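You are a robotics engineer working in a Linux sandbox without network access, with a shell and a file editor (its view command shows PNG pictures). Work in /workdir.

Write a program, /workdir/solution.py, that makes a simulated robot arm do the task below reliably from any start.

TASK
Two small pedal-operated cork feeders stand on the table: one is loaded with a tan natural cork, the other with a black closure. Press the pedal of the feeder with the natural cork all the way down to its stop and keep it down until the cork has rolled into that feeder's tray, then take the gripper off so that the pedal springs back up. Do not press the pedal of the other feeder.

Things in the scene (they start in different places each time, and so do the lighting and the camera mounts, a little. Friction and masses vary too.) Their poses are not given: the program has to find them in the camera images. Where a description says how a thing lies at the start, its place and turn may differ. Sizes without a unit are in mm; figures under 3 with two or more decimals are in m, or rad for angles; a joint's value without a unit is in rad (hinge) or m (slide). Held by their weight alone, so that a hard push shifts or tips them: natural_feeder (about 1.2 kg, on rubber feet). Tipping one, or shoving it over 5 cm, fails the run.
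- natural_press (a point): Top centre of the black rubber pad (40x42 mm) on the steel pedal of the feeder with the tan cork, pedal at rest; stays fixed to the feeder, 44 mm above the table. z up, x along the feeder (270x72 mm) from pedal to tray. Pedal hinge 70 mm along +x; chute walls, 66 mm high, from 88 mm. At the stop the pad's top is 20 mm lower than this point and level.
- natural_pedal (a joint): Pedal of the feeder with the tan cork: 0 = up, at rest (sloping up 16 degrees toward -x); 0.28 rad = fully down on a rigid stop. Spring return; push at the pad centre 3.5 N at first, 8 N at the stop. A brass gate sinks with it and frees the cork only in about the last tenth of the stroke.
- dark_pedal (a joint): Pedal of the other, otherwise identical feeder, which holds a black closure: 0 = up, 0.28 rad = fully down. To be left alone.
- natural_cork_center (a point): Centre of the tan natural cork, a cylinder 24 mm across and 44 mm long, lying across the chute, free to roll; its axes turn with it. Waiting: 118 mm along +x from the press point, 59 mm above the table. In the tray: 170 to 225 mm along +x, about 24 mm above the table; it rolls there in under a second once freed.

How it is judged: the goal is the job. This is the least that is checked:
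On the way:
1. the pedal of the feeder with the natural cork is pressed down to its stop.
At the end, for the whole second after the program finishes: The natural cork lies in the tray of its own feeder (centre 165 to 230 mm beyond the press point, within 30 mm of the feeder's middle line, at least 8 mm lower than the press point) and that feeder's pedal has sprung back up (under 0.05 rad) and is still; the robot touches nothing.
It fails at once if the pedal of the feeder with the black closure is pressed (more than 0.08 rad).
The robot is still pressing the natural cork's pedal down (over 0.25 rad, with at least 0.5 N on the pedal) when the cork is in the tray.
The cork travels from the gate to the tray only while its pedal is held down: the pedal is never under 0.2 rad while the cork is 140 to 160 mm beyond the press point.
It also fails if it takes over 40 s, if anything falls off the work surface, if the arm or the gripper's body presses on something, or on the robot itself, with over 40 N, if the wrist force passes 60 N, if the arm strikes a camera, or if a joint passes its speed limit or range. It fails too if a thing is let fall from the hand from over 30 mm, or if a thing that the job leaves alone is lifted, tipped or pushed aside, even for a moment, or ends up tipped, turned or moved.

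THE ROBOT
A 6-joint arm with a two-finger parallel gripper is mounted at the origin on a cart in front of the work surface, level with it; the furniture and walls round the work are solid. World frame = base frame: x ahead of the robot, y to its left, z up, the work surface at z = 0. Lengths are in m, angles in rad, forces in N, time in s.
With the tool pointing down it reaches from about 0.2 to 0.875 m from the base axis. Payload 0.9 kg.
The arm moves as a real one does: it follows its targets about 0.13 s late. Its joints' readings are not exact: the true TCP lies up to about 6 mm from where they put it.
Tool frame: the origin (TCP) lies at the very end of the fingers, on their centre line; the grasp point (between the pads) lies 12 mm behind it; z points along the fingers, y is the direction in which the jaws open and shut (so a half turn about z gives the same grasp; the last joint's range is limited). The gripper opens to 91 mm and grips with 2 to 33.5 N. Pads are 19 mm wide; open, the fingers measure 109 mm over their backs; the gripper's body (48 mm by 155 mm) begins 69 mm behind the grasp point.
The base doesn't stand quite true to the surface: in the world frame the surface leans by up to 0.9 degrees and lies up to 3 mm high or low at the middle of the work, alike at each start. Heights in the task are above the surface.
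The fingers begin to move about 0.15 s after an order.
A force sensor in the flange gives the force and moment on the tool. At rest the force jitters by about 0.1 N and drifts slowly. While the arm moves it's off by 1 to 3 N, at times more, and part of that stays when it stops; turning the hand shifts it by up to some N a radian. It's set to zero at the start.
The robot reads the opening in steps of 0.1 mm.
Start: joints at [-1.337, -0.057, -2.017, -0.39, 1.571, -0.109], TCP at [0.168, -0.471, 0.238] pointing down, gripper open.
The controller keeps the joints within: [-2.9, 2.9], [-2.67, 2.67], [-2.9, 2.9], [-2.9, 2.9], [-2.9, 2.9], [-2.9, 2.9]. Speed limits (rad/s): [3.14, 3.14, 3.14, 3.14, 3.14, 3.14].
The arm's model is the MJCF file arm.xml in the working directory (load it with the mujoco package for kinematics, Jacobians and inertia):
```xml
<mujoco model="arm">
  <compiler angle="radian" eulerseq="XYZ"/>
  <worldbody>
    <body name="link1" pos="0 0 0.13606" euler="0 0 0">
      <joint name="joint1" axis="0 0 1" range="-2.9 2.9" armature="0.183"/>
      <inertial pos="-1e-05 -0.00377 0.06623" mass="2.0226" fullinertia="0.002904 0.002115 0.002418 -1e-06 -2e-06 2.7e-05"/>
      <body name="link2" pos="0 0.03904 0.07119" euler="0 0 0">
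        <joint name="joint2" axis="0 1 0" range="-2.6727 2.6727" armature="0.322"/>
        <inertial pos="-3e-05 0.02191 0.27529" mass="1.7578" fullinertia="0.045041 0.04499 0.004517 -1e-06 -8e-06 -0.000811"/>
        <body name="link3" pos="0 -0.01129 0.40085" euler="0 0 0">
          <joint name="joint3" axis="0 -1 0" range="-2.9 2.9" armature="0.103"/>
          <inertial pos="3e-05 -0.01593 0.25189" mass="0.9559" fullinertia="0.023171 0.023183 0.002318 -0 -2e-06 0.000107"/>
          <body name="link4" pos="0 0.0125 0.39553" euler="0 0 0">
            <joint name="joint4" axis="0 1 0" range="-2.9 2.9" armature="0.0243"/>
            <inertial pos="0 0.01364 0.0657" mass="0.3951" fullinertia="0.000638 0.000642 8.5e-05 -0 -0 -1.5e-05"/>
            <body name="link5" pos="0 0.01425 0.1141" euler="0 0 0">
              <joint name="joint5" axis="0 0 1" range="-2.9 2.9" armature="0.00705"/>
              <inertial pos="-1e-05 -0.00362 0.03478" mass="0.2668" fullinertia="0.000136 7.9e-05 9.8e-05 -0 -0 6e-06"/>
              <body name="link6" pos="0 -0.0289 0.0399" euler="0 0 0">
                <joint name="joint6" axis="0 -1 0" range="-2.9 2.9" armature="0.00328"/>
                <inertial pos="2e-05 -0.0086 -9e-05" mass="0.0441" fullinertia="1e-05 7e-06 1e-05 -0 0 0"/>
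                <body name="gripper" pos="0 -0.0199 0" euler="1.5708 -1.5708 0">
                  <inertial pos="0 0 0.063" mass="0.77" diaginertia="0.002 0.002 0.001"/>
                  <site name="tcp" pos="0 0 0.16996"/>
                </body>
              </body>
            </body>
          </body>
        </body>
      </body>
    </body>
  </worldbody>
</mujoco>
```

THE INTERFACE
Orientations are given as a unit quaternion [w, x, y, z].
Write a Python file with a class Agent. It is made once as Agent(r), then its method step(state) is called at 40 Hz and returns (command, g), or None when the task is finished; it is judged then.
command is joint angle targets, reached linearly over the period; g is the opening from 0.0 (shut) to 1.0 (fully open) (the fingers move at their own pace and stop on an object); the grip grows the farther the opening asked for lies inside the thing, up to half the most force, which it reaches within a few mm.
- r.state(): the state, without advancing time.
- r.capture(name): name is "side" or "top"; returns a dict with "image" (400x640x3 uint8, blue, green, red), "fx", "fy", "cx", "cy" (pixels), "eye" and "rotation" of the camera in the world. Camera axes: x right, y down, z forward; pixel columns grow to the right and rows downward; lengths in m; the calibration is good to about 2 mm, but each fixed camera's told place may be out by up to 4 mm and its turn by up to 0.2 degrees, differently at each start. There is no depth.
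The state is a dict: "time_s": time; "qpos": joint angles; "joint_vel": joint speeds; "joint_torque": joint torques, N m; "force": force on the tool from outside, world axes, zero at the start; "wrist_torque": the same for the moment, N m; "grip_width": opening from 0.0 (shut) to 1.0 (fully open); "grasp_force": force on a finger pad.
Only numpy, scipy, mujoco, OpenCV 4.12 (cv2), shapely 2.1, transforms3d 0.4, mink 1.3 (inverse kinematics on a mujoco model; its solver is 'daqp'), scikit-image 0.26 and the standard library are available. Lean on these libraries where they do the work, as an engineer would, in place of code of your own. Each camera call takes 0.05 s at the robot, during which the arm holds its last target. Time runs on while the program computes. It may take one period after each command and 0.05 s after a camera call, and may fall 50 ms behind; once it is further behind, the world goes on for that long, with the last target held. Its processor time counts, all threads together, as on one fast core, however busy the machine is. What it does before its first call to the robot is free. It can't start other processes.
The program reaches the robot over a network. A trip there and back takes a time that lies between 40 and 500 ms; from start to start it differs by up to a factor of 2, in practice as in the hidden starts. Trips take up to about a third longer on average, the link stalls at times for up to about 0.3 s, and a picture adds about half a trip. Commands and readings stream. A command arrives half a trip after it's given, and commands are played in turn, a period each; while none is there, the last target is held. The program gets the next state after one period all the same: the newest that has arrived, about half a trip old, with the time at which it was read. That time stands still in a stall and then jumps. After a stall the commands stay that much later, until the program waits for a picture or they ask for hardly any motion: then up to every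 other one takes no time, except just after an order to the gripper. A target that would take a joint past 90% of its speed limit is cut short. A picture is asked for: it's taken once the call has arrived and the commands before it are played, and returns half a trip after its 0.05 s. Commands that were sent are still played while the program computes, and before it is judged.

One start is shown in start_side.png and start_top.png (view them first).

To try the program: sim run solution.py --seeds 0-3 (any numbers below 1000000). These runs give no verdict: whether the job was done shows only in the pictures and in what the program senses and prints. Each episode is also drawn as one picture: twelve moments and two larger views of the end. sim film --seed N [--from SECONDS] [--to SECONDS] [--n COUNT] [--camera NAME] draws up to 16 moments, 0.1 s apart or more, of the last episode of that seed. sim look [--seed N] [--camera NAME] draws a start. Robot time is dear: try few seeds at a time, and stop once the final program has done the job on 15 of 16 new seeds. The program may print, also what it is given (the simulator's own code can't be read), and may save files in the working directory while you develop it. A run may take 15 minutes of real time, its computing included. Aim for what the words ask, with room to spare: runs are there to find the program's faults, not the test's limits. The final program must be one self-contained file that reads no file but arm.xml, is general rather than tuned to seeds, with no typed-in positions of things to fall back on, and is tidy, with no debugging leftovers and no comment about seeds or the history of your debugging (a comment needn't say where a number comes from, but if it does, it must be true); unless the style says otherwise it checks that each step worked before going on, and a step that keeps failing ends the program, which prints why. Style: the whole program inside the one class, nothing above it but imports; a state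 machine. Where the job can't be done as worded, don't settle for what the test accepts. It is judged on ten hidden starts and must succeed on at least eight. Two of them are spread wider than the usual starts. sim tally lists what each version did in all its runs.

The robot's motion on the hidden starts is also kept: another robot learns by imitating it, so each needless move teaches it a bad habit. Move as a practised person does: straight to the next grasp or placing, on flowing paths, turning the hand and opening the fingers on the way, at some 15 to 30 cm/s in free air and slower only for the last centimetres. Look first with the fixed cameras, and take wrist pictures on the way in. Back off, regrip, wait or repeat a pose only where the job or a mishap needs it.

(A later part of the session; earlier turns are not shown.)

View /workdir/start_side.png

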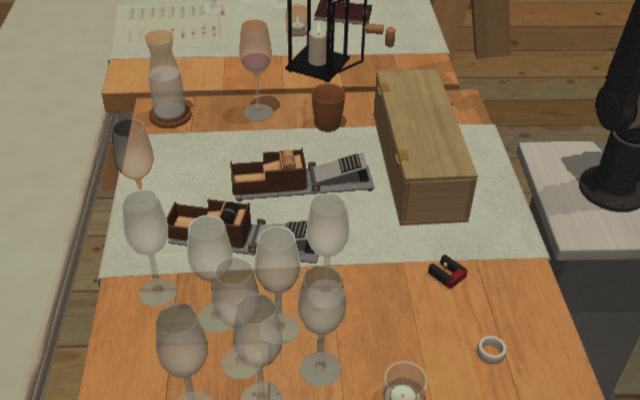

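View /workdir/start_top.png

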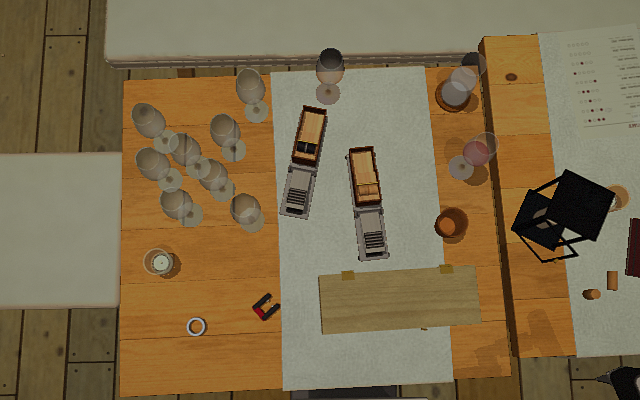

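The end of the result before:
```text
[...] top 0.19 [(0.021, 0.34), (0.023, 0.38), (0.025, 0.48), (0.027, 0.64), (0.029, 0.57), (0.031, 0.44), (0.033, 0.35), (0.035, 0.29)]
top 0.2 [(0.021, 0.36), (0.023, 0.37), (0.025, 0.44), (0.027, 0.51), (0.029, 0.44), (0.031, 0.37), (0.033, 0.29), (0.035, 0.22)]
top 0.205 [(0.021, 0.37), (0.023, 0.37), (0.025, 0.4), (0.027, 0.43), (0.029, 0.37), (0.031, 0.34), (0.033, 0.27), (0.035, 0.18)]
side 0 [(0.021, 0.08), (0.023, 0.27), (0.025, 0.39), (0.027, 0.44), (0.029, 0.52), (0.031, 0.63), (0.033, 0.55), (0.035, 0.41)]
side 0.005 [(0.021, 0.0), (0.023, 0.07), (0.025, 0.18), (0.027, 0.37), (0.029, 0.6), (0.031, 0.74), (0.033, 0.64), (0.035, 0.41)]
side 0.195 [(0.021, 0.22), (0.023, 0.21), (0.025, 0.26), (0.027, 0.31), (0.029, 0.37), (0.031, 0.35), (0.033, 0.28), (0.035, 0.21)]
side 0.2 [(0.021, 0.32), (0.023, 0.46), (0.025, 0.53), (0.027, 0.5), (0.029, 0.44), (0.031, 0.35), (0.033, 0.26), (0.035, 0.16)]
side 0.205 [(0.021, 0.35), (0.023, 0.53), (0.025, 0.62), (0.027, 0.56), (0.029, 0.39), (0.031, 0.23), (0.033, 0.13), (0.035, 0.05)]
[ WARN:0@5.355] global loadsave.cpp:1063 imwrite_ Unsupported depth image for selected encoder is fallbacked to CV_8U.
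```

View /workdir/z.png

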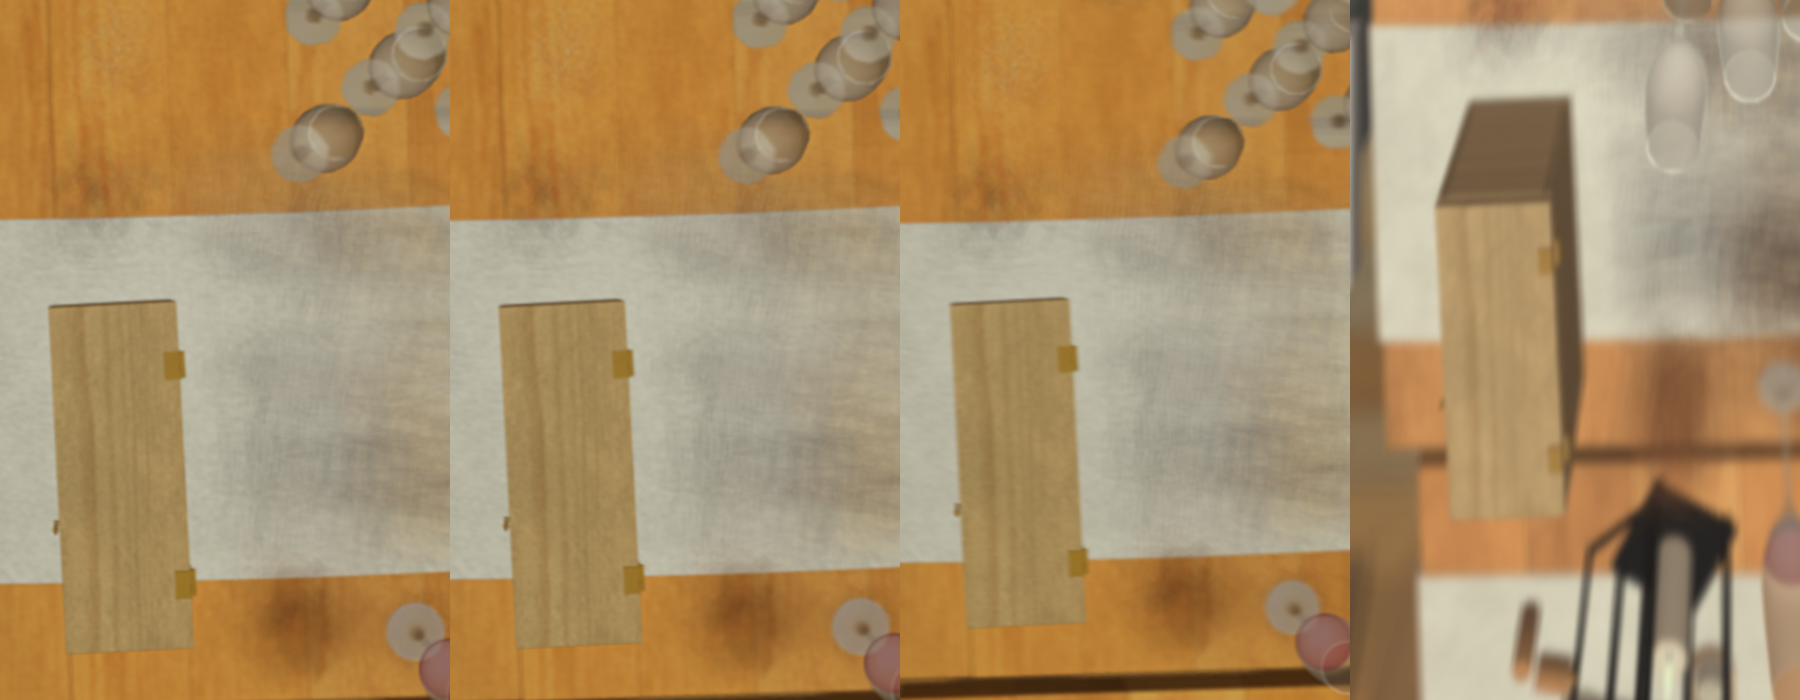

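```bash
cd /workdir; cat > solution.py <<'E'
import cv2
import mink
import mujoco
import numpy as np
from scipy.interpolate import BPoly
from scipy.optimize import least_squares
from scipy.spatial.transform import Rotation
from skimage.feature import peak_local_max
from transforms3d.euler import euler2mat
from transforms3d.quaternions import quat2mat


class Agent:
    """Presses the pedal of the feeder that holds the natural cork.

    States: look -> approach -> press -> hold -> release -> settle.
    A feeder's pose is (x, y, heading) of its press point on the table.
    """

    DT = 0.025
    UP = np.array([0.0, 0.0, 1.0])

    # The feeder as boxes: centre and size in mm, pitch, colour (blue, green, red).
    WALL, FLOOR, TAN = (8, 16, 34), (60, 115, 156), (44, 89, 134)
    PARTS = {
        "base": ((92, 0, 7), (268, 72, 6), 0, (62, 68, 72)),
        "stop": ((-26, 0, 13), (16, 40, 8), 0, (10, 11, 13)),
        "pedal": ((20, 0, 35), (100, 48, 3), 0.28, (96, 106, 114)),
        "pad": ((0, 0, 42.5), (40, 42, 3), 0.28, (36, 42, 46)),
        "back wall": ((90, 0, 38), (4, 60, 56), 0, WALL),
        "chute left": ((127, 28, 38), (78, 4, 56), 0, WALL),
        "chute right": ((127, -28, 38), (78, 4, 56), 0, WALL),
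        "tray left": ((198, 28, 26), (64, 4, 32), 0, WALL),
        "tray right": ((198, -28, 26), (64, 4, 32), 0, WALL),
        "end wall": ((228, 0, 28), (4, 60, 36), 0, WALL),
        "ramp": ((128, 0, 43), (76, 52, 3), 0.2, FLOOR),
        "tray": ((195, 0, 11), (58, 52, 3), 0, FLOOR),
    }
    CORK = len(PARTS)
    PAD_HEIGHT, STROKE = 0.044, 0.020
    ARC = 0.22  # the pad moves away from the hinge by this share of its descent

    # A wine glass as (height, radius): circles each camera sees, and balls that fill it.
    GLASS_CIRCLES = {"top": ((0.003, 0.031), (0.14, 0.034), (0.193, 0.027)),
                     "side": ((0.005, 0.031), (0.205, 0.025))}
    GLASS_BALLS = np.array([(0.06, 0.005), (0.08, 0.005), (0.125, 0.034), (0.145, 0.034),
                            (0.165, 0.032), (0.185, 0.030)])
    # The shut hand as boxes in the tool frame (fingers, body, wrist): centre z, half sizes.
    HAND = ((-0.040, (0.012, 0.020, 0.040)), (-0.126, (0.024, 0.078, 0.045)),
            (-0.220, (0.040, 0.040, 0.050)))
    FINGER_HALF_WIDTH = 0.0095
    CLEARANCE = 0.02

    SEARCH_AREA = np.array([[0.1, -0.55], [1.0, 0.55]])
    MIN_FEEDER_MATCH, MIN_GLASS_MATCH, MIN_CORK_MARGIN = 0.55, 0.36, 0.3

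    TRAVEL_SPEED, PRESS_SPEED, CREEP_SPEED, ACCELERATION = 0.28, 0.035, 0.004, 0.5
    HOVER, LIFT = 0.02, 0.05
    STOP_FORCE = 18.0

    def __init__(self, r):
        self.r = r
        self.arm = mink.Configuration(mujoco.MjModel.from_xml_path("arm.xml"))
        self.task = mink.FrameTask("tcp", "site", position_cost=1.0, orientation_cost=0.3)
        self.build_feeder()
        self.template, self.template_origin = self.feeder_template()
        self.command = None
        self.state, self.ticks = self.look, 0

    def step(self, sensed):
        if self.command is None:
            self.command = np.array(sensed["qpos"])
        self.ticks += 1
        self.state(sensed)
        return None if self.state is None else (self.command, 0.0)

    def enter(self, state):
        self.state, self.ticks = state, 0

    def finish(self, message):
        print(message)
        self.state = None

    # ---------------------------------------------------------------- states

    def look(self, sensed):
        views = {name: self.picture(name) for name in ("top", "side")}
        problem = self.survey(views)
        if problem:
            return self.finish(problem)
        self.plan_approach()
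        self.enter(self.approach)

    def approach(self, sensed):
        self.move(*self.path.pop(0))
        if not self.path:
            self.depth = -self.HOVER
            self.tare = None
            self.enter(self.press)

    def press(self, sensed):
        depth = self.touch[2] - self.tcp(sensed["qpos"])[0][2]
        if depth < -0.012:
            self.tare = sensed["force"][2]
        force = sensed["force"][2] - self.tare
        if force > self.STOP_FORCE or self.depth > 0.04:
            return self.enter(self.hold)
        self.depth += self.DT * (self.PRESS_SPEED if self.depth < 0.012 else self.CREEP_SPEED)
        self.move(self.stroke_point(self.depth), self.hand)

    def hold(self, sensed):
        if self.ticks % 12 == 1:
            self.picture("top")
        if self.ticks > 40:
            self.picture("side")
            top = self.stroke_point(-self.HOVER)
            points = [self.stroke_point(self.depth), top, top - self.LIFT * self.hand.apply(self.UP)]
            self.path = [(p, self.hand) for p in self.timed(points, 0.15, 0.0)[0]]
            self.enter(self.release)

    def release(self, sensed):
        self.move(*self.path.pop(0))
        if not self.path:
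            self.enter(self.settle)

    def settle(self, sensed):
        if self.ticks > 20:
            self.picture("top"), self.picture("side")
            self.finish("done")

    # ---------------------------------------------------------------- motion

    def tcp(self, joints):
        """Position and orientation of the tool for the given joint angles."""
        self.arm.update(np.asarray(joints))
        frame = self.arm.get_transform_frame_to_world("tcp", "site")
        return frame.translation(), Rotation.from_matrix(frame.rotation().as_matrix())

    def move(self, position, rotation):
        """Sets the joint command for a tool pose near the last one."""
        self.arm.update(self.command)
        self.task.set_target(mink.SE3.from_rotation_and_translation(
            mink.SO3.from_matrix(rotation.as_matrix()), position))
        for _ in range(3):
            velocity = mink.solve_ik(self.arm, [self.task], self.DT, "daqp", damping=1e-6)
            self.arm.integrate_inplace(velocity, self.DT)
        self.command = self.arm.q

    def stroke_point(self, depth):
        """Tool position that takes the pad the given depth down along its arc."""
        back = self.ARC * np.clip(depth, 0, self.STROKE)
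        return self.touch + euler2mat(0, 0, self.feeder[2]) @ (-back, 0, -depth)

    @staticmethod
    def curve(points, u):
        return BPoly(np.array(points)[:, None], [0, 1])(u)

    def timed(self, points, speed, end_speed):
        """One position per period along a Bezier curve, and the curve parameter of each."""
        u = np.linspace(0, 1, 500)
        steps = np.linalg.norm(np.diff(self.curve(points, u), axis=0), axis=1)
        gone = np.r_[0, np.cumsum(steps)]
        limit = np.minimum(2 * self.ACCELERATION * gone,
                           2 * self.ACCELERATION * (gone[-1] - gone) + end_speed ** 2)
        v = np.minimum(speed, np.sqrt(limit))
        t = np.r_[0, np.cumsum(2 * steps / (v[1:] + v[:-1]))]
        u = np.interp(np.linspace(0, t[-1], round(t[-1] / self.DT) + 1)[1:], t, u)
        return self.curve(points, u), u

    def plan_approach(self):
        """Plans one curve that stays high, then comes down along the fingers onto the pad.

        The hand points down with its long side across the robot's front, which keeps it off
        whatever stands before the feeders. It turns and leans only to clear a wine glass.
        """
        start, start_hand = self.tcp(self.command)
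        pad = np.r_[self.feeder[:2], self.PAD_HEIGHT]
        balls = np.array([(*xy, *ball) for xy in self.glasses for ball in self.GLASS_BALLS]).reshape(-1, 4)
        options = []
        for turn in np.radians(np.arange(-90, 91, 10)):
            for lean in np.radians(np.arange(-30, 31, 5)):
                hand = Rotation.from_euler("xyz", (np.pi, lean, turn))
                across, _, along = hand.as_matrix().T
                touch = pad + self.FINGER_HALF_WIDTH * np.sign(across[2].round(6)) * across
                hover = touch + self.HOVER * self.UP
                above = hover + along * (start[2] - hover[2]) / along[2]
                points = [start, (start + above) / 2, above, hover]
                swept = np.vstack([self.curve(points, np.linspace(0.6, 1, 12)), touch - self.STROKE * self.UP])
                gap = self.hand_gap(swept, hand, balls)
                cost = 100 * max(0, self.CLEARANCE - gap) + 2 * abs(lean) + 0.2 * abs(turn)
                options.append((cost, gap, hand, touch, points))
        _, gap, self.hand, self.touch, points = min(options, key=lambda option: option[0])
        positions, u = self.timed(points, self.TRAVEL_SPEED, self.PRESS_SPEED)
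        share = self.curve([0, 0, 1, 1], np.minimum(u / 0.7, 1))
        swing = (self.hand * start_hand.inv()).as_rotvec()
        self.path = [(p, Rotation.from_rotvec(s * swing) * start_hand) for p, s in zip(positions, share)]
        return gap

    def hand_gap(self, positions, hand, balls):
        """Least distance between the hand, at any of the positions, and the balls."""
        local = (balls[None, :, :3] - positions[:, None]) @ hand.as_matrix()
        outside = [np.maximum(np.abs(local - z * self.UP) - half, 0) for z, half in self.HAND]
        return np.min(np.linalg.norm(outside, axis=-1) - balls[:, 3], initial=np.inf)

    # ---------------------------------------------------------------- vision

    def picture(self, name):
        view = self.r.capture(name)
        return dict(view, tone=self.tone(view["image"]))

    @staticmethod
    def tone(colour):
        """Log colour, in which a change of lighting is roughly an offset."""
        return np.log(np.asarray(colour, np.float32) + 20)

    @staticmethod
    def band_pass(image):
        return cv2.GaussianBlur(image, (0, 0), 1.6) - cv2.GaussianBlur(image, (0, 0), 6.0)

    @staticmethod
    def place(pose, points):
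        return points @ euler2mat(0, 0, pose[2]).T + (pose[0], pose[1], 0)

    @staticmethod
    def project(view, points):
        p = (points - view["eye"]) @ quat2mat(view["rotation"])
        return p[..., :2] / p[..., 2:] * (view["fx"], view["fy"]) + (view["cx"], view["cy"])

    def sample(self, view, image, points):
        pixels = self.project(view, points).astype(np.float32)
        return cv2.remap(image, pixels[None], None, cv2.INTER_LINEAR, borderMode=cv2.BORDER_REPLICATE)[0]

    def rectify(self, view, image, corner, height, cell, cells):
        """Square map of a level plane: columns along the corner pose's x, rows along its y."""
        grid = np.float32([[0, 0], [1, 0], [1, 1], [0, 1]]) * cells
        pixels = self.project(view, self.place(corner, np.c_[grid * cell, np.full(4, height)]))
        warp = cv2.getPerspectiveTransform(grid, np.float32(pixels))
        return cv2.warpPerspective(image, warp, (cells, cells), borderMode=cv2.BORDER_REPLICATE,
                                   flags=cv2.INTER_LINEAR | cv2.WARP_INVERSE_MAP)

    def build_feeder(self):
        geoms = "".join(
            f'<geom type="box" pos="{x} {y} {z}" size="{a / 2} {b / 2} {c / 2}" euler="0 {pitch} 0"/>'
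            for (x, y, z), (a, b, c), pitch, _ in self.PARTS.values())
        geoms += '<geom type="cylinder" fromto="118 -22 59 118 22 59" size="12"/>'
        self.model = mujoco.MjModel.from_xml_string(
            f'<mujoco><compiler angle="radian"/><worldbody>{geoms}</worldbody></mujoco>')
        self.data = mujoco.MjData(self.model)
        mujoco.mj_forward(self.model, self.data)
        self.tones = self.tone([part[3] for part in self.PARTS.values()] + [self.TAN])

    def cast(self, eye, cell):
        """Part (-1 for none) and point hit by a grid of rays at the feeder, in its own frame."""
        x, y = np.meshgrid(np.arange(-0.05, 0.2451, cell), np.arange(-0.045, 0.0451, cell))
        rays = np.stack([x, y, np.full_like(x, 0.04)], -1) - eye
        rays /= np.linalg.norm(rays, axis=-1, keepdims=True)
        part, distance = np.zeros(x.size, np.int32), np.zeros(x.size)
        mujoco.mj_multiRay(self.model, self.data, eye * 1000, rays.ravel(), None, True, -1,
                           part, distance, None, x.size, 1e6)
        return part.reshape(x.shape), eye + rays * distance.reshape(*x.shape, 1) / 1000

    def visible(self, view, pose):
        """Parts and points of the feeder's surface that face the camera."""
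        eye = (view["eye"] - np.r_[pose[:2], 0]) @ euler2mat(0, 0, pose[2])
        part, points = self.cast(eye, 0.003)
        return part[part >= 0], points[part >= 0]

    def feeder_template(self):
        """A feeder from above in 5 mm cells, with a cork halfway between tan and black."""
        part, _ = self.cast(np.array([-0.2, 0.0, 1.4]), 0.0025)
        red = self.tones[part, 2]
        red[part == self.CORK] = self.tone([self.TAN[2], 10]).mean()
        red[part < 0] = self.tone(120)
        return self.band_pass(red)[::2, ::2].copy(), np.array([-0.05, -0.045])

    def find_feeders(self, view):
        """The two best template matches over all headings, refined: (match, pose) each."""
        cell = 0.005
        cells = round(np.ptp(self.SEARCH_AREA, axis=0).max() / cell)
        red = self.band_pass(view["tone"][..., 2].copy())
        matches = []
        for heading in np.radians(np.arange(-180, 180, 5)):
            corner = self.place((*self.SEARCH_AREA.mean(0), heading), np.array([-0.5, -0.5, 0]) * cells * cell)
            corner[2] = heading
            score = cv2.matchTemplate(self.rectify(view, red, corner, 0.04, cell, cells),
                                      self.template, cv2.TM_CCOEFF_NORMED)
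            for _ in range(2):
                _, best, _, at = cv2.minMaxLoc(score)
                cv2.circle(score, at, 10, -1, -1)
                press = self.place(corner, np.r_[np.array(at) * cell - self.template_origin, 0])
                matches.append((best, np.r_[press[:2], heading]))
        matches.sort(key=lambda match: -match[0])
        middles = np.array([self.place(pose, np.array([0.09, 0, 0])) for _, pose in matches])
        other = np.argmax(np.linalg.norm(middles - middles[0], axis=1) > 0.06)
        return [self.refine(view, matches[i][1]) for i in (0, other)]

    def refine(self, view, pose):
        """Fits the model's colours to the picture; returns their correlation and the pose."""
        part, points = self.visible(view, pose)
        body = part != self.CORK

        def standard(tones):
            tones = tones - tones.mean(0)
            return (tones / tones.std()).ravel().astype(float)

        wanted = standard(self.tones[part[body]])
        image = cv2.GaussianBlur(view["tone"], (0, 0), 1.0)

        def misfit(p):
            return standard(self.sample(view, image, self.place(p, points[body]))) - wanted

        def slopes(p):
            return np.transpose([(misfit(p + d) - misfit(p - d)) / (2 * d.sum())
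                                 for d in np.diag([0.001, 0.001, 0.008])])

        fit = least_squares(misfit, pose, slopes, loss="soft_l1", f_scale=0.5, max_nfev=12, xtol=1e-4)
        return 1 - np.mean(fit.fun ** 2) / 2, fit.x

    def circle_score(self, view, corner, cell, cells, height, radius):
        """Map of how well the picture's edges follow a level circle round each cell."""
        plane = cv2.GaussianBlur(self.rectify(view, view["tone"], corner, height, cell, cells), (0, 0), 0.8)
        gx, gy = cv2.Sobel(plane, -1, 1, 0), cv2.Sobel(plane, -1, 0, 1)
        xx, xy, yy = (np.einsum("ijk,ijk->ij", a, b) for a, b in ((gx, gx), (gx, gy), (gy, gy)))
        strength = xx + yy + 0.04
        reach = round(radius / cell) + 1
        y, x = np.mgrid[-reach:reach + 1, -reach:reach + 1]
        ring = np.maximum(0, 1 - np.abs(np.hypot(x, y) - radius / cell))
        ring, angle = ring / ring.sum(), 2 * np.arctan2(y, x)
        return (cv2.filter2D((xx - yy) / strength, -1, ring * np.cos(angle))
                + cv2.filter2D(2 * xy / strength, -1, ring * np.sin(angle)))

    def find_glasses(self, views, centre):
        """Places of the wine glasses round a point."""
        cell, cells = 0.003, 200
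        corner = np.r_[centre - cell * cells / 2, 0]
        top, side = (np.mean([self.circle_score(views[name], corner, cell, cells, *circle)
                              for circle in self.GLASS_CIRCLES[name]], axis=0) for name in ("top", "side"))
        # The cameras' calibrations disagree by some mm, so the side view gets that much slack.
        score = (top + cv2.dilate(side, np.ones((5, 5)))) / 2
        self.gscore=score;self.gcorner=corner
        peaks = peak_local_max(score, min_distance=12, threshold_abs=self.MIN_GLASS_MATCH)
        return corner[:2] + cell * peaks[:, ::-1]

    def in_plain_sight(self, view, points):
        """Which points no wine glass hides from the camera."""
        rays = points - view["eye"]
        rays /= np.linalg.norm(rays, axis=1, keepdims=True)
        clear = np.ones(len(points), bool)
        for xy in self.glasses:
            for height, radius in self.GLASS_BALLS:
                clear &= np.linalg.norm(np.cross(rays, (*xy, height) - view["eye"]), axis=1) > radius + 0.003
        return clear

    def cork_evidence(self, view, pose):
        """From 1 for a tan cork in full view, through 0 for a hidden one, to -1 for a black one."""
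        part, points = self.visible(view, pose)
        points = self.place(pose, points)
        offset = (self.sample(view, view["tone"], points) - self.tones[part])[:, 2]
        clear, cork = self.in_plain_sight(view, points), part == self.CORK
        tan = offset[cork] - np.median(offset[clear & ~cork]) > -0.5
        return np.mean(np.where(tan, 1, -1) * clear[cork])

    def survey(self, views):
        """Finds the glasses and the natural cork's feeder; returns what went wrong, if anything."""
        matches, poses = zip(*self.find_feeders(views["top"]))
        self.matches=matches
        if min(matches) < self.MIN_FEEDER_MATCH:
            return "the two feeders were not both found"
        self.glasses = self.find_glasses(views, np.mean(poses, axis=0)[:2])
        evidence = [self.cork_evidence(views["top"], pose) for pose in poses]
        self.evidence=evidence
        if np.ptp(evidence) < self.MIN_CORK_MARGIN:
            return "the natural cork could not be told from the black closure"
        self.feeder = poses[np.argmax(evidence)]
        return None
E
cat > t4.py <<'E'
import pickle,time,numpy as np,cv2,sys
from solution import Agent
cv2.setNumThreads(1)
A=pickle.load(open('data/all.pkl','rb'));a=Agent(None)
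from skimage.feature import peak_local_max
allp=[]
for s,d in A.items():
    V={n:dict(d[n],tone=a.tone(d[n]['image'])) for n in d}
    t=time.process_time();p=a.survey(V);t1=time.process_time()
    a.command=np.array([-1.337, -0.057, -2.017, -0.39, 1.571, -0.109]);gap=a.plan_approach();t2=time.process_time()
    pk=peak_local_max(a.gscore,min_distance=12,threshold_abs=.25);P=a.gcorner[:2]+.003*pk[:,::-1];sc=a.gscore[tuple(pk.T)]
    allp+= [(*q,w) for q,w in zip(P,sc)]
    print(s,p,np.round(a.matches,2),np.round(a.evidence,2),a.feeder.round(3),len(a.glasses),'gap',round(gap,3),a.hand.as_euler('xyz',degrees=True).round(0)[1:],round(t1-t,2),round(t2-t1,2))
allp=np.array(allp);used=np.zeros(len(allp),bool)
for i in np.argsort(-allp[:,2]):
    if used[i]: continue
    k=(np.linalg.norm(allp[:,:2]-allp[i,:2],axis=1)<.015)&~used;used|=k
    print(allp[i,:2].round(3),k.sum(),allp[k,2].min().round(2),allp[k,2].max().round(2))
E
OMP_NUM_THREADS=1 python t4.py
```

```text
0 None [0.82 0.82] [-0.91  0.72] [ 0.533  0.146 -0.347] 2 gap 0.026 [ 0. 30.] 0.59 0.12
1 None [0.83 0.86] [-0.76  0.89] [ 0.568 -0.03   0.083] 4 gap 0.173 [0. 0.] 0.62 0.12
2 None [0.79 0.84] [0.  0.9] [ 0.544  0.215 -0.32 ] 4 gap 0.016 [-30.  60.] 0.58 0.09
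3 None [0.79 0.87] [-0.95  0.61] [ 0.553 -0.151 -0.089] 2 gap 0.093 [0. 0.] 0.44 0.06
4 None [0.83 0.8 ] [-0.97  0.61] [ 0.597  0.076 -0.316] 1 gap 0.211 [0. 0.] 0.48 0.05
5 None [0.81 0.84] [-0.84  0.8 ] [ 0.554 -0.032 -0.216] 3 gap 0.1 [0. 0.] 0.62 0.1
6 None [0.83 0.82] [-0.84  0.7 ] [ 0.489  0.186 -0.183] 2 gap 0.021 [0. 0.] 0.56 0.12
7 None [0.82 0.79] [ 0.42 -0.95] [ 0.529  0.043 -0.247] 7 gap 0.009 [-30. -10.] 0.67 0.12
8 None [0.83 0.76] [-0.9  0.7] [ 0.419  0.258 -0.001] 3 gap 0.08 [0. 0.] 0.55 0.07
9 None [0.78 0.87] [-0.95  0.95] [ 0.514 -0.139  0.001] 1 gap 0.285 [0. 0.] 0.39 0.05
10 None [0.84 0.83] [ 0.   -0.86] [ 0.565  0.036 -0.278] 3 gap 0.019 [-25. -10.] 0.4 0.06
11 None [0.76 0.83] [-0.02  0.73] [ 0.436  0.241 -0.346] 4 gap 0.063 [0. 0.] 0.4 0.08
12 None [0.85 0.81] [ 0.78 -0.97] [ 0.583 -0.072 -0.267] 2 gap 0.216 [0. 0.] 0.55 0.11
13 None [0.81 0.84] [-0.01  0.65] [ 0.558 -0.025 -0.23 ] 4 gap 0.074 [0. 0.] 0.48 0.07
14 None [0.81 0.83] [0.   0.89] [ 0.52  -0.095  0.044] 6 gap 0.119 [0. 0.] 0.43 0.07
15 None [0.84 0.84] [-0.42  0.58] [ 0.565  0.147 -0.33 ] 3 gap 0.023 [  0. -50.] 0.42 0.07
16 None [0.78 0.85] [-0.9  0.6] [ 0.551 -0.072 -0.188] 2 gap 0.218 [0. 0.] 0.44 0.05
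17 None [0.81 0.83] [ 0.72 -0.98] [ 0.597  0.017 -0.183] 1 gap 0.176 [0. 0.] 0.48 0.06
18 None [0.83 0.8 ] [-0.94  0.83] [ 0.527  0.    -0.316] 3 gap 0.146 [0. 0.] 0.45 0.06
19 None [0.83 0.82] [0.53 0.  ] [ 0.529 -0.043 -0.316] 3 gap 0.094 [0. 0.] 0.46 0.06
20 None [0.71 0.61] [ 0.77 -0.68] [ 0.521 -0.072 -0.107] 2 gap 0.217 [0. 0.] 0.33 0.05
21 None [0.82 0.83] [-0.88  0.73] [ 0.51   0.25  -0.307] 3 gap 0.022 [-20.   0.] 0.4 0.08
22 None [0.85 0.82] [0.7 0. ] [ 0.554 -0.012 -0.055] 5 gap 0.156 [0. 0.] 0.37 0.09
23 None [0.77 0.69] [-0.92  0.4 ] [ 0.483  0.264 -0.303] 3 gap 0.024 [-5.  0.] 0.38 0.08
24 None [0.78 0.84] [-0.78  0.5 ] [ 0.555 -0.14  -0.123] 3 gap 0.021 [  0. -40.] 0.43 0.06
25 None [0.73 0.72] [-0.97  0.44] [ 0.517 -0.005 -0.185] 1 gap 0.205 [0. 0.] 0.37 0.04
26 None [0.81 0.84] [-0.87  0.91] [ 0.56   0.201 -0.032] 2 gap 0.02 [-20.  80.] 0.35 0.05
27 None [0.85 0.79] [ 0.73 -0.8 ] [ 0.549 -0.035 -0.199] 5 gap 0.078 [0. 0.] 0.37 0.06
28 None [0.87 0.83] [-0.92  0.7 ] [ 0.518  0.259 -0.338] 3 gap 0.018 [-30.   0.] 0.37 0.08
29 None [0.86 0.85] [-0.96  0.  ] [ 0.386  0.206 -0.229] 4 gap 0.015 [-30. -20.] 0.51 0.07
30 None [0.75 0.71] [-0.95  0.57] [ 0.431  0.232 -0.066] 3 gap 0.067 [0. 0.] 0.5 0.12
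31 None [0.79 0.85] [-0.19  0.53] [ 0.549 -0.073 -0.131] 2 gap 0.121 [0. 0.] 0.69 0.11
32 None [0.78 0.85] [-0.93  0.6 ] [ 0.554 -0.085 -0.201] 1 gap 0.231 [0. 0.] 0.44 0.05
33 the natural cork could not be told from the black closure [0.8  0.78] [-0.02 -0.01] [ 0.554 -0.085 -0.201] 4 gap 0.041 [0. 0.] 0.39 0.09
34 None [0.82 0.78] [-0.92  0.25] [ 0.486  0.251 -0.057] 5 gap 0.028 [-10.   0.] 0.67 0.14
35 None [0.75 0.81] [-0.92  0.73] [ 0.507 -0.042  0.07 ] 2 gap 0.112 [0. 0.] 0.66 0.11
36 None [0.84 0.83] [-0.98  0.73] [ 0.496  0.177 -0.17 ] 2 gap 0.025 [ 0. 10.] 0.41 0.06
37 None [0.81 0.84] [-0.97  0.89] [ 0.59  -0.075 -0.031] 2 gap 0.023 [ 0. 20.] 0.38 0.06
38 None [0.83 0.84] [-0.98  0.76] [ 0.537  0.216 -0.077] 2 gap 0.021 [-30.  50.] 0.35 0.08
39 None [0.79 0.81] [-0.97  0.93] [ 0.549  0.014 -0.215] 3 gap 0.133 [0. 0.] 0.68 0.12
40 None [0.84 0.83] [-0.9  0.8] [ 0.523  0.018 -0.329] 3 gap 0.129 [0. 0.] 0.63 0.07
41 None [0.8  0.79] [-0.94  0.55] [0.556 0.09  0.021] 2 gap 0.054 [0. 0.] 0.5 0.1
42 None [0.8  0.81] [-0.83  0.63] [ 0.512  0.154 -0.04 ] 3 gap 0.031 [ 0. 20.] 0.52 0.06
43 None [0.85 0.83] [-0.83  0.91] [0.566 0.034 0.032] 1 gap 0.204 [0. 0.] 0.4 0.08
44 None [0.83 0.83] [-0.78  0.94] [ 0.507 -0.001  0.091] 1 gap 0.216 [0. 0.] 0.59 0.09
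45 None [0.78 0.78] [-0.8   0.83] [0.553 0.044 0.01 ] 1 gap 0.219 [0. 0.] 0.61 0.09
46 None [0.86 0.83] [-0.76  0.9 ] [ 0.513  0.103 -0.063] 3 gap -0.026 [ 15. -20.] 0.48 0.06
47 None [0.83 0.86] [-0.9   0.84] [ 0.568  0.195 -0.31 ] 3 gap 0.021 [-20.  70.] 0.36 0.06
48 None [0.86 0.82] [-0.89  0.78] [ 0.513  0.028 -0.04 ] 2 gap -0.018 [ 30. -50.] 0.49 0.05
49 None [0.82 0.84] [-0.83  0.6 ] [ 0.558  0.11  -0.067] 2 gap 0.075 [0. 0.] 0.37 0.05
50 None [0.78 0.79] [-1.   0.8] [0.525 0.119 0.078] 1 gap 0.029 [0. 0.] 0.36 0.05
51 None [0.86 0.82] [ 0.96 -0.69] [ 0.566 -0.116 -0.253] 3 gap 0.092 [0. 0.] 0.45 0.08
52 None [0.74 0.78] [-0.01  0.99] [ 0.554 -0.035 -0.351] 4 gap 0.105 [0. 0.] 0.55 0.08
53 None [0.85 0.68] [ 0.79 -0.87] [ 0.504 -0.089  0.067] 1 gap 0.241 [0. 0.] 0.34 0.04
54 None [0.77 0.82] [-1.    0.33] [ 0.508  0.036 -0.094] 5 gap -0.02 [ 30. -90.] 0.37 0.07
55 None [0.82 0.86] [-0.81  0.59] [ 0.543 -0.081 -0.245] 2 gap 0.044 [0. 0.] 0.35 0.05
56 None [0.81 0.81] [-0.79  0.33] [ 0.499  0.157 -0.022] 4 gap 0.018 [-15.   0.] 0.35 0.06
57 None [0.83 0.85] [-0.97  0.92] [ 0.499  0.234 -0.202] 2 gap 0.02 [-10.  10.] 0.33 0.05
58 None [0.77 0.8 ] [-0.53  0.86] [ 0.522 -0.08  -0.248] 2 gap 0.143 [0. 0.] 0.33 0.05
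59 None [0.75 0.85] [-0.88  0.76] [ 0.565 -0.03  -0.18 ] 2 gap 0.103 [0. 0.] 0.35 0.05
60 None [0.77 0.76] [-0.02 -0.93] [0.558 0.005 0.093] 5 gap 0.05 [0. 0.] 0.34 0.07
61 None [0.85 0.86] [-0.86  0.54] [ 0.569 -0.05  -0.031] 3 gap 0.196 [0. 0.] 0.33 0.06
62 None [0.76 0.79] [0.   0.88] [ 0.517  0.02  -0.221] 5 gap 0.124 [0. 0.] 0.38 0.09
63 None [0.78 0.79] [-0.82  0.7 ] [ 0.525 -0.037 -0.112] 3 gap 0.183 [0. 0.] 0.41 0.07
64 None [0.8  0.88] [-0.78  0.72] [ 0.553 -0.155 -0.209] 3 gap 0.287 [0. 0.] 0.43 0.08
65 None [0.75 0.79] [-1.    0.52] [ 0.53   0.036 -0.241] 4 gap 0.076 [0. 0.] 0.35 0.06
66 None [0.81 0.79] [-0.13  0.86] [ 0.529 -0.085 -0.069] 4 gap 0.143 [0. 0.] 0.36 0.09
67 None [0.83 0.8 ] [ 0.56 -0.75] [ 0.52  -0.116 -0.222] 1 gap 0.262 [0. 0.] 0.49 0.05
68 None [0.69 0.76] [-0.96  0.47] [ 0.539  0.259 -0.077] 4 gap 0.002 [-30.   0.] 0.38 0.08
69 None [0.84 0.81] [-0.85  0.  ] [ 0.562  0.053 -0.018] 3 gap -0.017 [-30.  10.] 0.42 0.08
70 None [0.82 0.79] [-0.8   0.79] [0.58  0.031 0.084] 1 gap 0.194 [0. 0.] 0.39 0.05
71 None [0.78 0.82] [-0.97  0.7 ] [ 0.502  0.214 -0.067] 3 gap 0.022 [-10.  10.] 0.37 0.07
72 None [0.74 0.83] [0.  0.8] [ 0.573 -0.085 -0.289] 4 gap 0.032 [ 0. 50.] 0.38 0.08
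73 None [0.8  0.85] [-0.87  0.69] [ 0.55  -0.145  0.097] 1 gap 0.095 [0. 0.] 0.44 0.06
74 None [0.74 0.82] [-0.92  1.  ] [ 0.586  0.008 -0.048] 4 gap 0.007 [ 30. -20.] 0.41 0.07
75 None [0.82 0.79] [-0.94  0.7 ] [ 0.502  0.088 -0.043] 4 gap -0.018 [ 30. -40.] 0.35 0.06
76 None [0.8  0.78] [-0.92  0.97] [ 0.492  0.159 -0.026] 4 gap 0.025 [0. 0.] 0.35 0.07
77 None [0.8 0.8] [-0.92  1.  ] [ 0.51   0.032 -0.194] 4 gap -0.016 [ 30. -50.] 0.36 0.07
78 None [0.82 0.87] [-0.87  0.76] [ 0.557 -0.074  0.028] 4 gap 0.127 [0. 0.] 0.36 0.06
79 None [0.83 0.75] [ 0.78 -0.92] [ 0.587 -0.075 -0.335] 2 gap 0.22 [0. 0.] 0.36 0.05
[0.572 0.258] 64 0.39 0.75
[0.748 0.305] 39 0.44 0.7
[0.847 0.247] 5 0.46 0.68
[0.651 0.332] 29 0.43 0.63
[ 0.697 -0.268] 19 0.4 0.54
[0.718 0.123] 5 0.26 0.51
[0.705 0.39 ] 3 0.36 0.51
[0.671 0.022] 17 0.26 0.48
[0.655 0.133] 11 0.28 0.44
[0.676 0.002] 6 0.25 0.43
[0.714 0.102] 7 0.26 0.43
[0.567 0.033] 17 0.25 0.43
[0.732 0.202] 3 0.35 0.42
[0.317 0.21 ] 8 0.26 0.41
[0.497 0.095] 2 0.38 0.41
[0.359 0.228] 3 0.26 0.4
[0.43  0.188] 3 0.3 0.4
[0.503 0.042] 6 0.31 0.4
[0.718 0.06 ] 5 0.27 0.4
[0.54  0.163] 2 0.26 0.4
[0.35  0.215] 7 0.26 0.4
[0.562 0.151] 10 0.25 0.4
[0.69 0.28] 47 0.25 0.39
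[0.386 0.215] 11 0.25 0.39
[ 0.553 -0.24 ] 3 0.28 0.39
[0.387 0.275] 1 0.39 0.39
[0.55  0.021] 5 0.26 0.39
[0.74  0.075] 1 0.38 0.38
[0.653 0.159] 9 0.26 0.38
[0.773 0.174] 8 0.25 0.38
[ 0.567 -0.25 ] 4 0.26 0.38
[0.589 0.129] 3 0.29 0.38
[0.626 0.034] 6 0.28 0.38
[ 0.674 -0.036] 4 0.33 0.38
[ 0.748 -0.237] 3 0.26 0.38
[0.669 0.179] 4 0.28 0.38
[0.657 0.116] 4 0.25 0.38
[0.371 0.211] 3 0.29 0.37
[0.571 0.056] 3 0.27 0.37
[0.682 0.053] 4 0.3 0.37
[0.499 0.17 ] 6 0.26 0.37
[0.626 0.159] 4 0.27 0.37
[0.76  0.187] 1 0.37 0.37
[0.619 0.052] 3 0.26 0.37
[0.428 0.172] 1 0.37 0.37
[0.64  0.229] 2 0.28 0.36
[ 0.69  -0.162] 3 0.26 0.36
[ 0.658 -0.018] 5 0.26 0.36
[0.573 0.116] 6 0.25 0.36
[0.602 0.154] 9 0.27 0.36
[ 0.614 -0.039] 4 0.26 0.36
[0.505 0.228] 2 0.31 0.36
[0.506 0.141] 7 0.29 0.36
[ 0.634 -0.005] 1 0.36 0.36
[ 0.719 -0.005] 5 0.26 0.35
[0.591 0.027] 1 0.35 0.35
[ 0.566 -0.081] 2 0.3 0.35
[0.666 0.196] 4 0.28 0.35
[0.658 0.099] 4 0.3 0.35
[ 0.576 -0.007] 2 0.3 0.35
[0.563 0.092] 5 0.29 0.35
[0.516 0.121] 1 0.35 0.35
[0.719 0.226] 8 0.25 0.35
[ 0.786 -0.006] 3 0.29 0.35
[0.53  0.181] 2 0.25 0.35
[0.537 0.203] 3 0.27 0.35
[0.701 0.161] 8 0.26 0.34
[ 0.529 -0.075] 3 0.29 0.34
[0.666 0.228] 6 0.27 0.34
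[0.513 0.024] 2 0.31 0.34
[ 0.637 -0.207] 6 0.25 0.34
[0.683 0.032] 6 0.26 0.34
[ 0.597 -0.073] 7 0.25 0.34
[0.609 0.193] 4 0.27 0.34
[ 0.622 -0.075] 5 0.28 0.34
[0.586 0.105] 1 0.34 0.34
[0.247 0.224] 1 0.34 0.34
[0.708 0.04 ] 2 0.3 0.34
[0.628 0.011] 3 0.26 0.34
[0.51  0.002] 2 0.26 0.34
[0.336 0.241] 3 0.32 0.34
[0.433 0.21 ] 2 0.28 0.33
[ 0.551 -0.024] 3 0.29 0.33
[0.646 0.191] 4 0.28 0.33
[0.645 0.147] 1 0.33 0.33
[ 0.663 -0.083] 9 0.26 0.33
[0.466 0.148] 2 0.27 0.33
[ 0.54  -0.038] 1 0.33 0.33
[0.356 0.251] 1 0.33 0.33
[0.311 0.228] 1 0.33 0.33
[ 0.683 -0.126] 6 0.28 0.33
[0.83  0.186] 2 0.27 0.33
[0.68  0.162] 1 0.32 0.32
[ 0.583 -0.036] 3 0.28 0.32
[0.317 0.195] 2 0.26 0.32
[0.495 0.209] 4 0.26 0.32
[0.329 0.226] 1 0.32 0.32
[0.513 0.161] 1 0.32 0.32
[0.603 0.115] 2 0.27 0.32
[0.552 0.038] 3 0.29 0.32
[0.769 0.231] 9 0.25 0.32
[0.354 0.191] 4 0.25 0.32
[ 0.862 -0.122] 3 0.26 0.32
[0.343 0.158] 2 0.27 0.32
[ 0.614 -0.012] 4 0.25 0.32
[ 0.566 -0.036] 3 0.26 0.32
[0.611 0.087] 4 0.26 0.31
[0.654 0.052] 2 0.25 0.31
[ 0.552 -0.055] 1 0.31 0.31
[0.579 0.2  ] 2 0.31 0.31
[0.408 0.209] 1 0.31 0.31
[ 0.492 -0.27 ] 1 0.31 0.31
[0.742 0.15 ] 1 0.31 0.31
[0.333 0.297] 2 0.31 0.31
[0.791 0.369] 2 0.26 0.31
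[ 0.564 -0.267] 1 0.31 0.31
[0.848 0.015] 3 0.28 0.31
[ 0.748 -0.135] 4 0.26 0.31
[ 0.575 -0.06 ] 1 0.31 0.31
[ 0.649 -0.228] 3 0.26 0.31
[ 0.813 -0.128] 2 0.27 0.3
[0.308 0.168] 3 0.25 0.3
[0.606 0.006] 2 0.3 0.3
[0.718 0.163] 2 0.28 0.3
[0.707 0.137] 4 0.27 0.3
[0.553 0.117] 1 0.3 0.3
[0.31  0.152] 1 0.3 0.3
[0.373 0.34 ] 2 0.29 0.3
[0.461 0.249] 1 0.3 0.3
[ 0.629 -0.026] 1 0.3 0.3
[0.56  0.131] 1 0.3 0.3
[0.691 0.015] 4 0.26 0.3
[0.418 0.228] 2 0.27 0.3
[ 0.703 -0.056] 2 0.27 0.3
[ 0.528 -0.097] 1 0.3 0.3
[ 0.625 -0.093] 1 0.3 0.3
[ 0.614 -0.225] 2 0.26 0.3
[0.401 0.249] 3 0.27 0.3
[ 0.817 -0.206] 7 0.25 0.29
[0.481 0.157] 2 0.25 0.29
[0.334 0.186] 1 0.29 0.29
[ 0.777 -0.078] 2 0.28 0.29
[0.454 0.168] 1 0.29 0.29
[0.582 0.082] 1 0.29 0.29
[ 0.512 -0.035] 2 0.26 0.29
[0.73  0.006] 1 0.29 0.29
[0.588 0.165] 4 0.26 0.29
[ 0.515 -0.085] 1 0.29 0.29
[0.733 0.132] 1 0.29 0.29
[0.385 0.173] 2 0.27 0.29
[0.365 0.163] 1 0.29 0.29
[ 0.611 -0.061] 2 0.28 0.29
[ 0.648 -0.309] 1 0.29 0.29
[ 0.68  -0.143] 2 0.27 0.29
[ 0.526 -0.011] 2 0.26 0.29
[ 0.517 -0.189] 3 0.25 0.29
[ 0.614 -0.262] 1 0.29 0.29
[0.465 0.215] 1 0.28 0.28
[0.501 0.25 ] 1 0.28 0.28
[0.777 0.102] 1 0.28 0.28
[ 0.731 -0.076] 4 0.25 0.28
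[ 0.702 -0.011] 2 0.25 0.28
[0.351 0.355] 2 0.26 0.28
[ 0.715 -0.035] 2 0.25 0.28
[ 0.726 -0.133] 3 0.26 0.28
[0.373 0.285] 1 0.28 0.28
[0.683 0.225] 3 0.26 0.28
[0.493 0.028] 1 0.28 0.28
[ 0.561 -0.21 ] 3 0.26 0.28
[ 0.825 -0.137] 1 0.28 0.28
[0.786 0.232] 9 0.25 0.28
[0.682 0.088] 1 0.28 0.28
[0.592 0.183] 1 0.28 0.28
[0.763 0.088] 1 0.28 0.28
[ 0.474 -0.178] 2 0.26 0.28
[ 0.506 -0.178] 1 0.28 0.28
[ 0.519 -0.223] 2 0.27 0.28
[ 0.573 -0.231] 2 0.26 0.28
[0.487 0.007] 1 0.28 0.28
[ 0.536 -0.26 ] 2 0.26 0.27
[ 0.7   -0.131] 2 0.27 0.27
[ 0.512 -0.149] 2 0.27 0.27
[ 0.72  -0.118] 2 0.27 0.27
[0.521 0.255] 1 0.27 0.27
[ 0.732 -0.208] 1 0.27 0.27
[ 0.736 -0.019] 3 0.25 0.27
[ 0.583 -0.18 ] 2 0.27 0.27
[ 0.575 -0.157] 1 0.27 0.27
[0.633 0.114] 1 0.27 0.27
[ 0.622 -0.13 ] 3 0.25 0.27
[0.82  0.129] 1 0.27 0.27
[0.825 0.333] 1 0.27 0.27
[0.354 0.324] 2 0.25 0.27
[ 0.498 -0.022] 1 0.27 0.27
[ 0.801 -0.056] 2 0.25 0.27
[ 0.607 -0.134] 1 0.27 0.27
[ 0.56  -0.178] 2 0.26 0.27
[0.364 0.302] 2 0.26 0.26
[0.228 0.209] 1 0.26 0.26
[0.776 0.033] 1 0.26 0.26
[ 0.758 -0.075] 2 0.25 0.26
[ 0.834 -0.226] 2 0.26 0.26
[ 0.715 -0.096] 2 0.25 0.26
[ 0.674 -0.057] 2 0.26 0.26
[0.61 0.17] 1 0.26 0.26
[0.623 0.072] 1 0.26 0.26
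[ 0.773 -0.013] 1 0.26 0.26
[ 0.64  -0.129] 1 0.26 0.26
[0.48  0.181] 3 0.26 0.26
[ 0.703 -0.152] 1 0.26 0.26
[ 0.709 -0.08 ] 1 0.26 0.26
[0.744 0.038] 1 0.26 0.26
[ 0.729 -0.103] 1 0.26 0.26
[ 0.787 -0.14 ] 1 0.26 0.26
[ 0.654 -0.14 ] 1 0.26 0.26
[0.782 0.088] 1 0.25 0.25
[ 0.809 -0.032] 1 0.25 0.25
[ 0.484 -0.096] 1 0.25 0.25
[ 0.7   -0.095] 1 0.25 0.25
[0.703 0.086] 1 0.25 0.25
[ 0.478 -0.323] 1 0.25 0.25
[ 0.76  -0.248] 1 0.25 0.25
```

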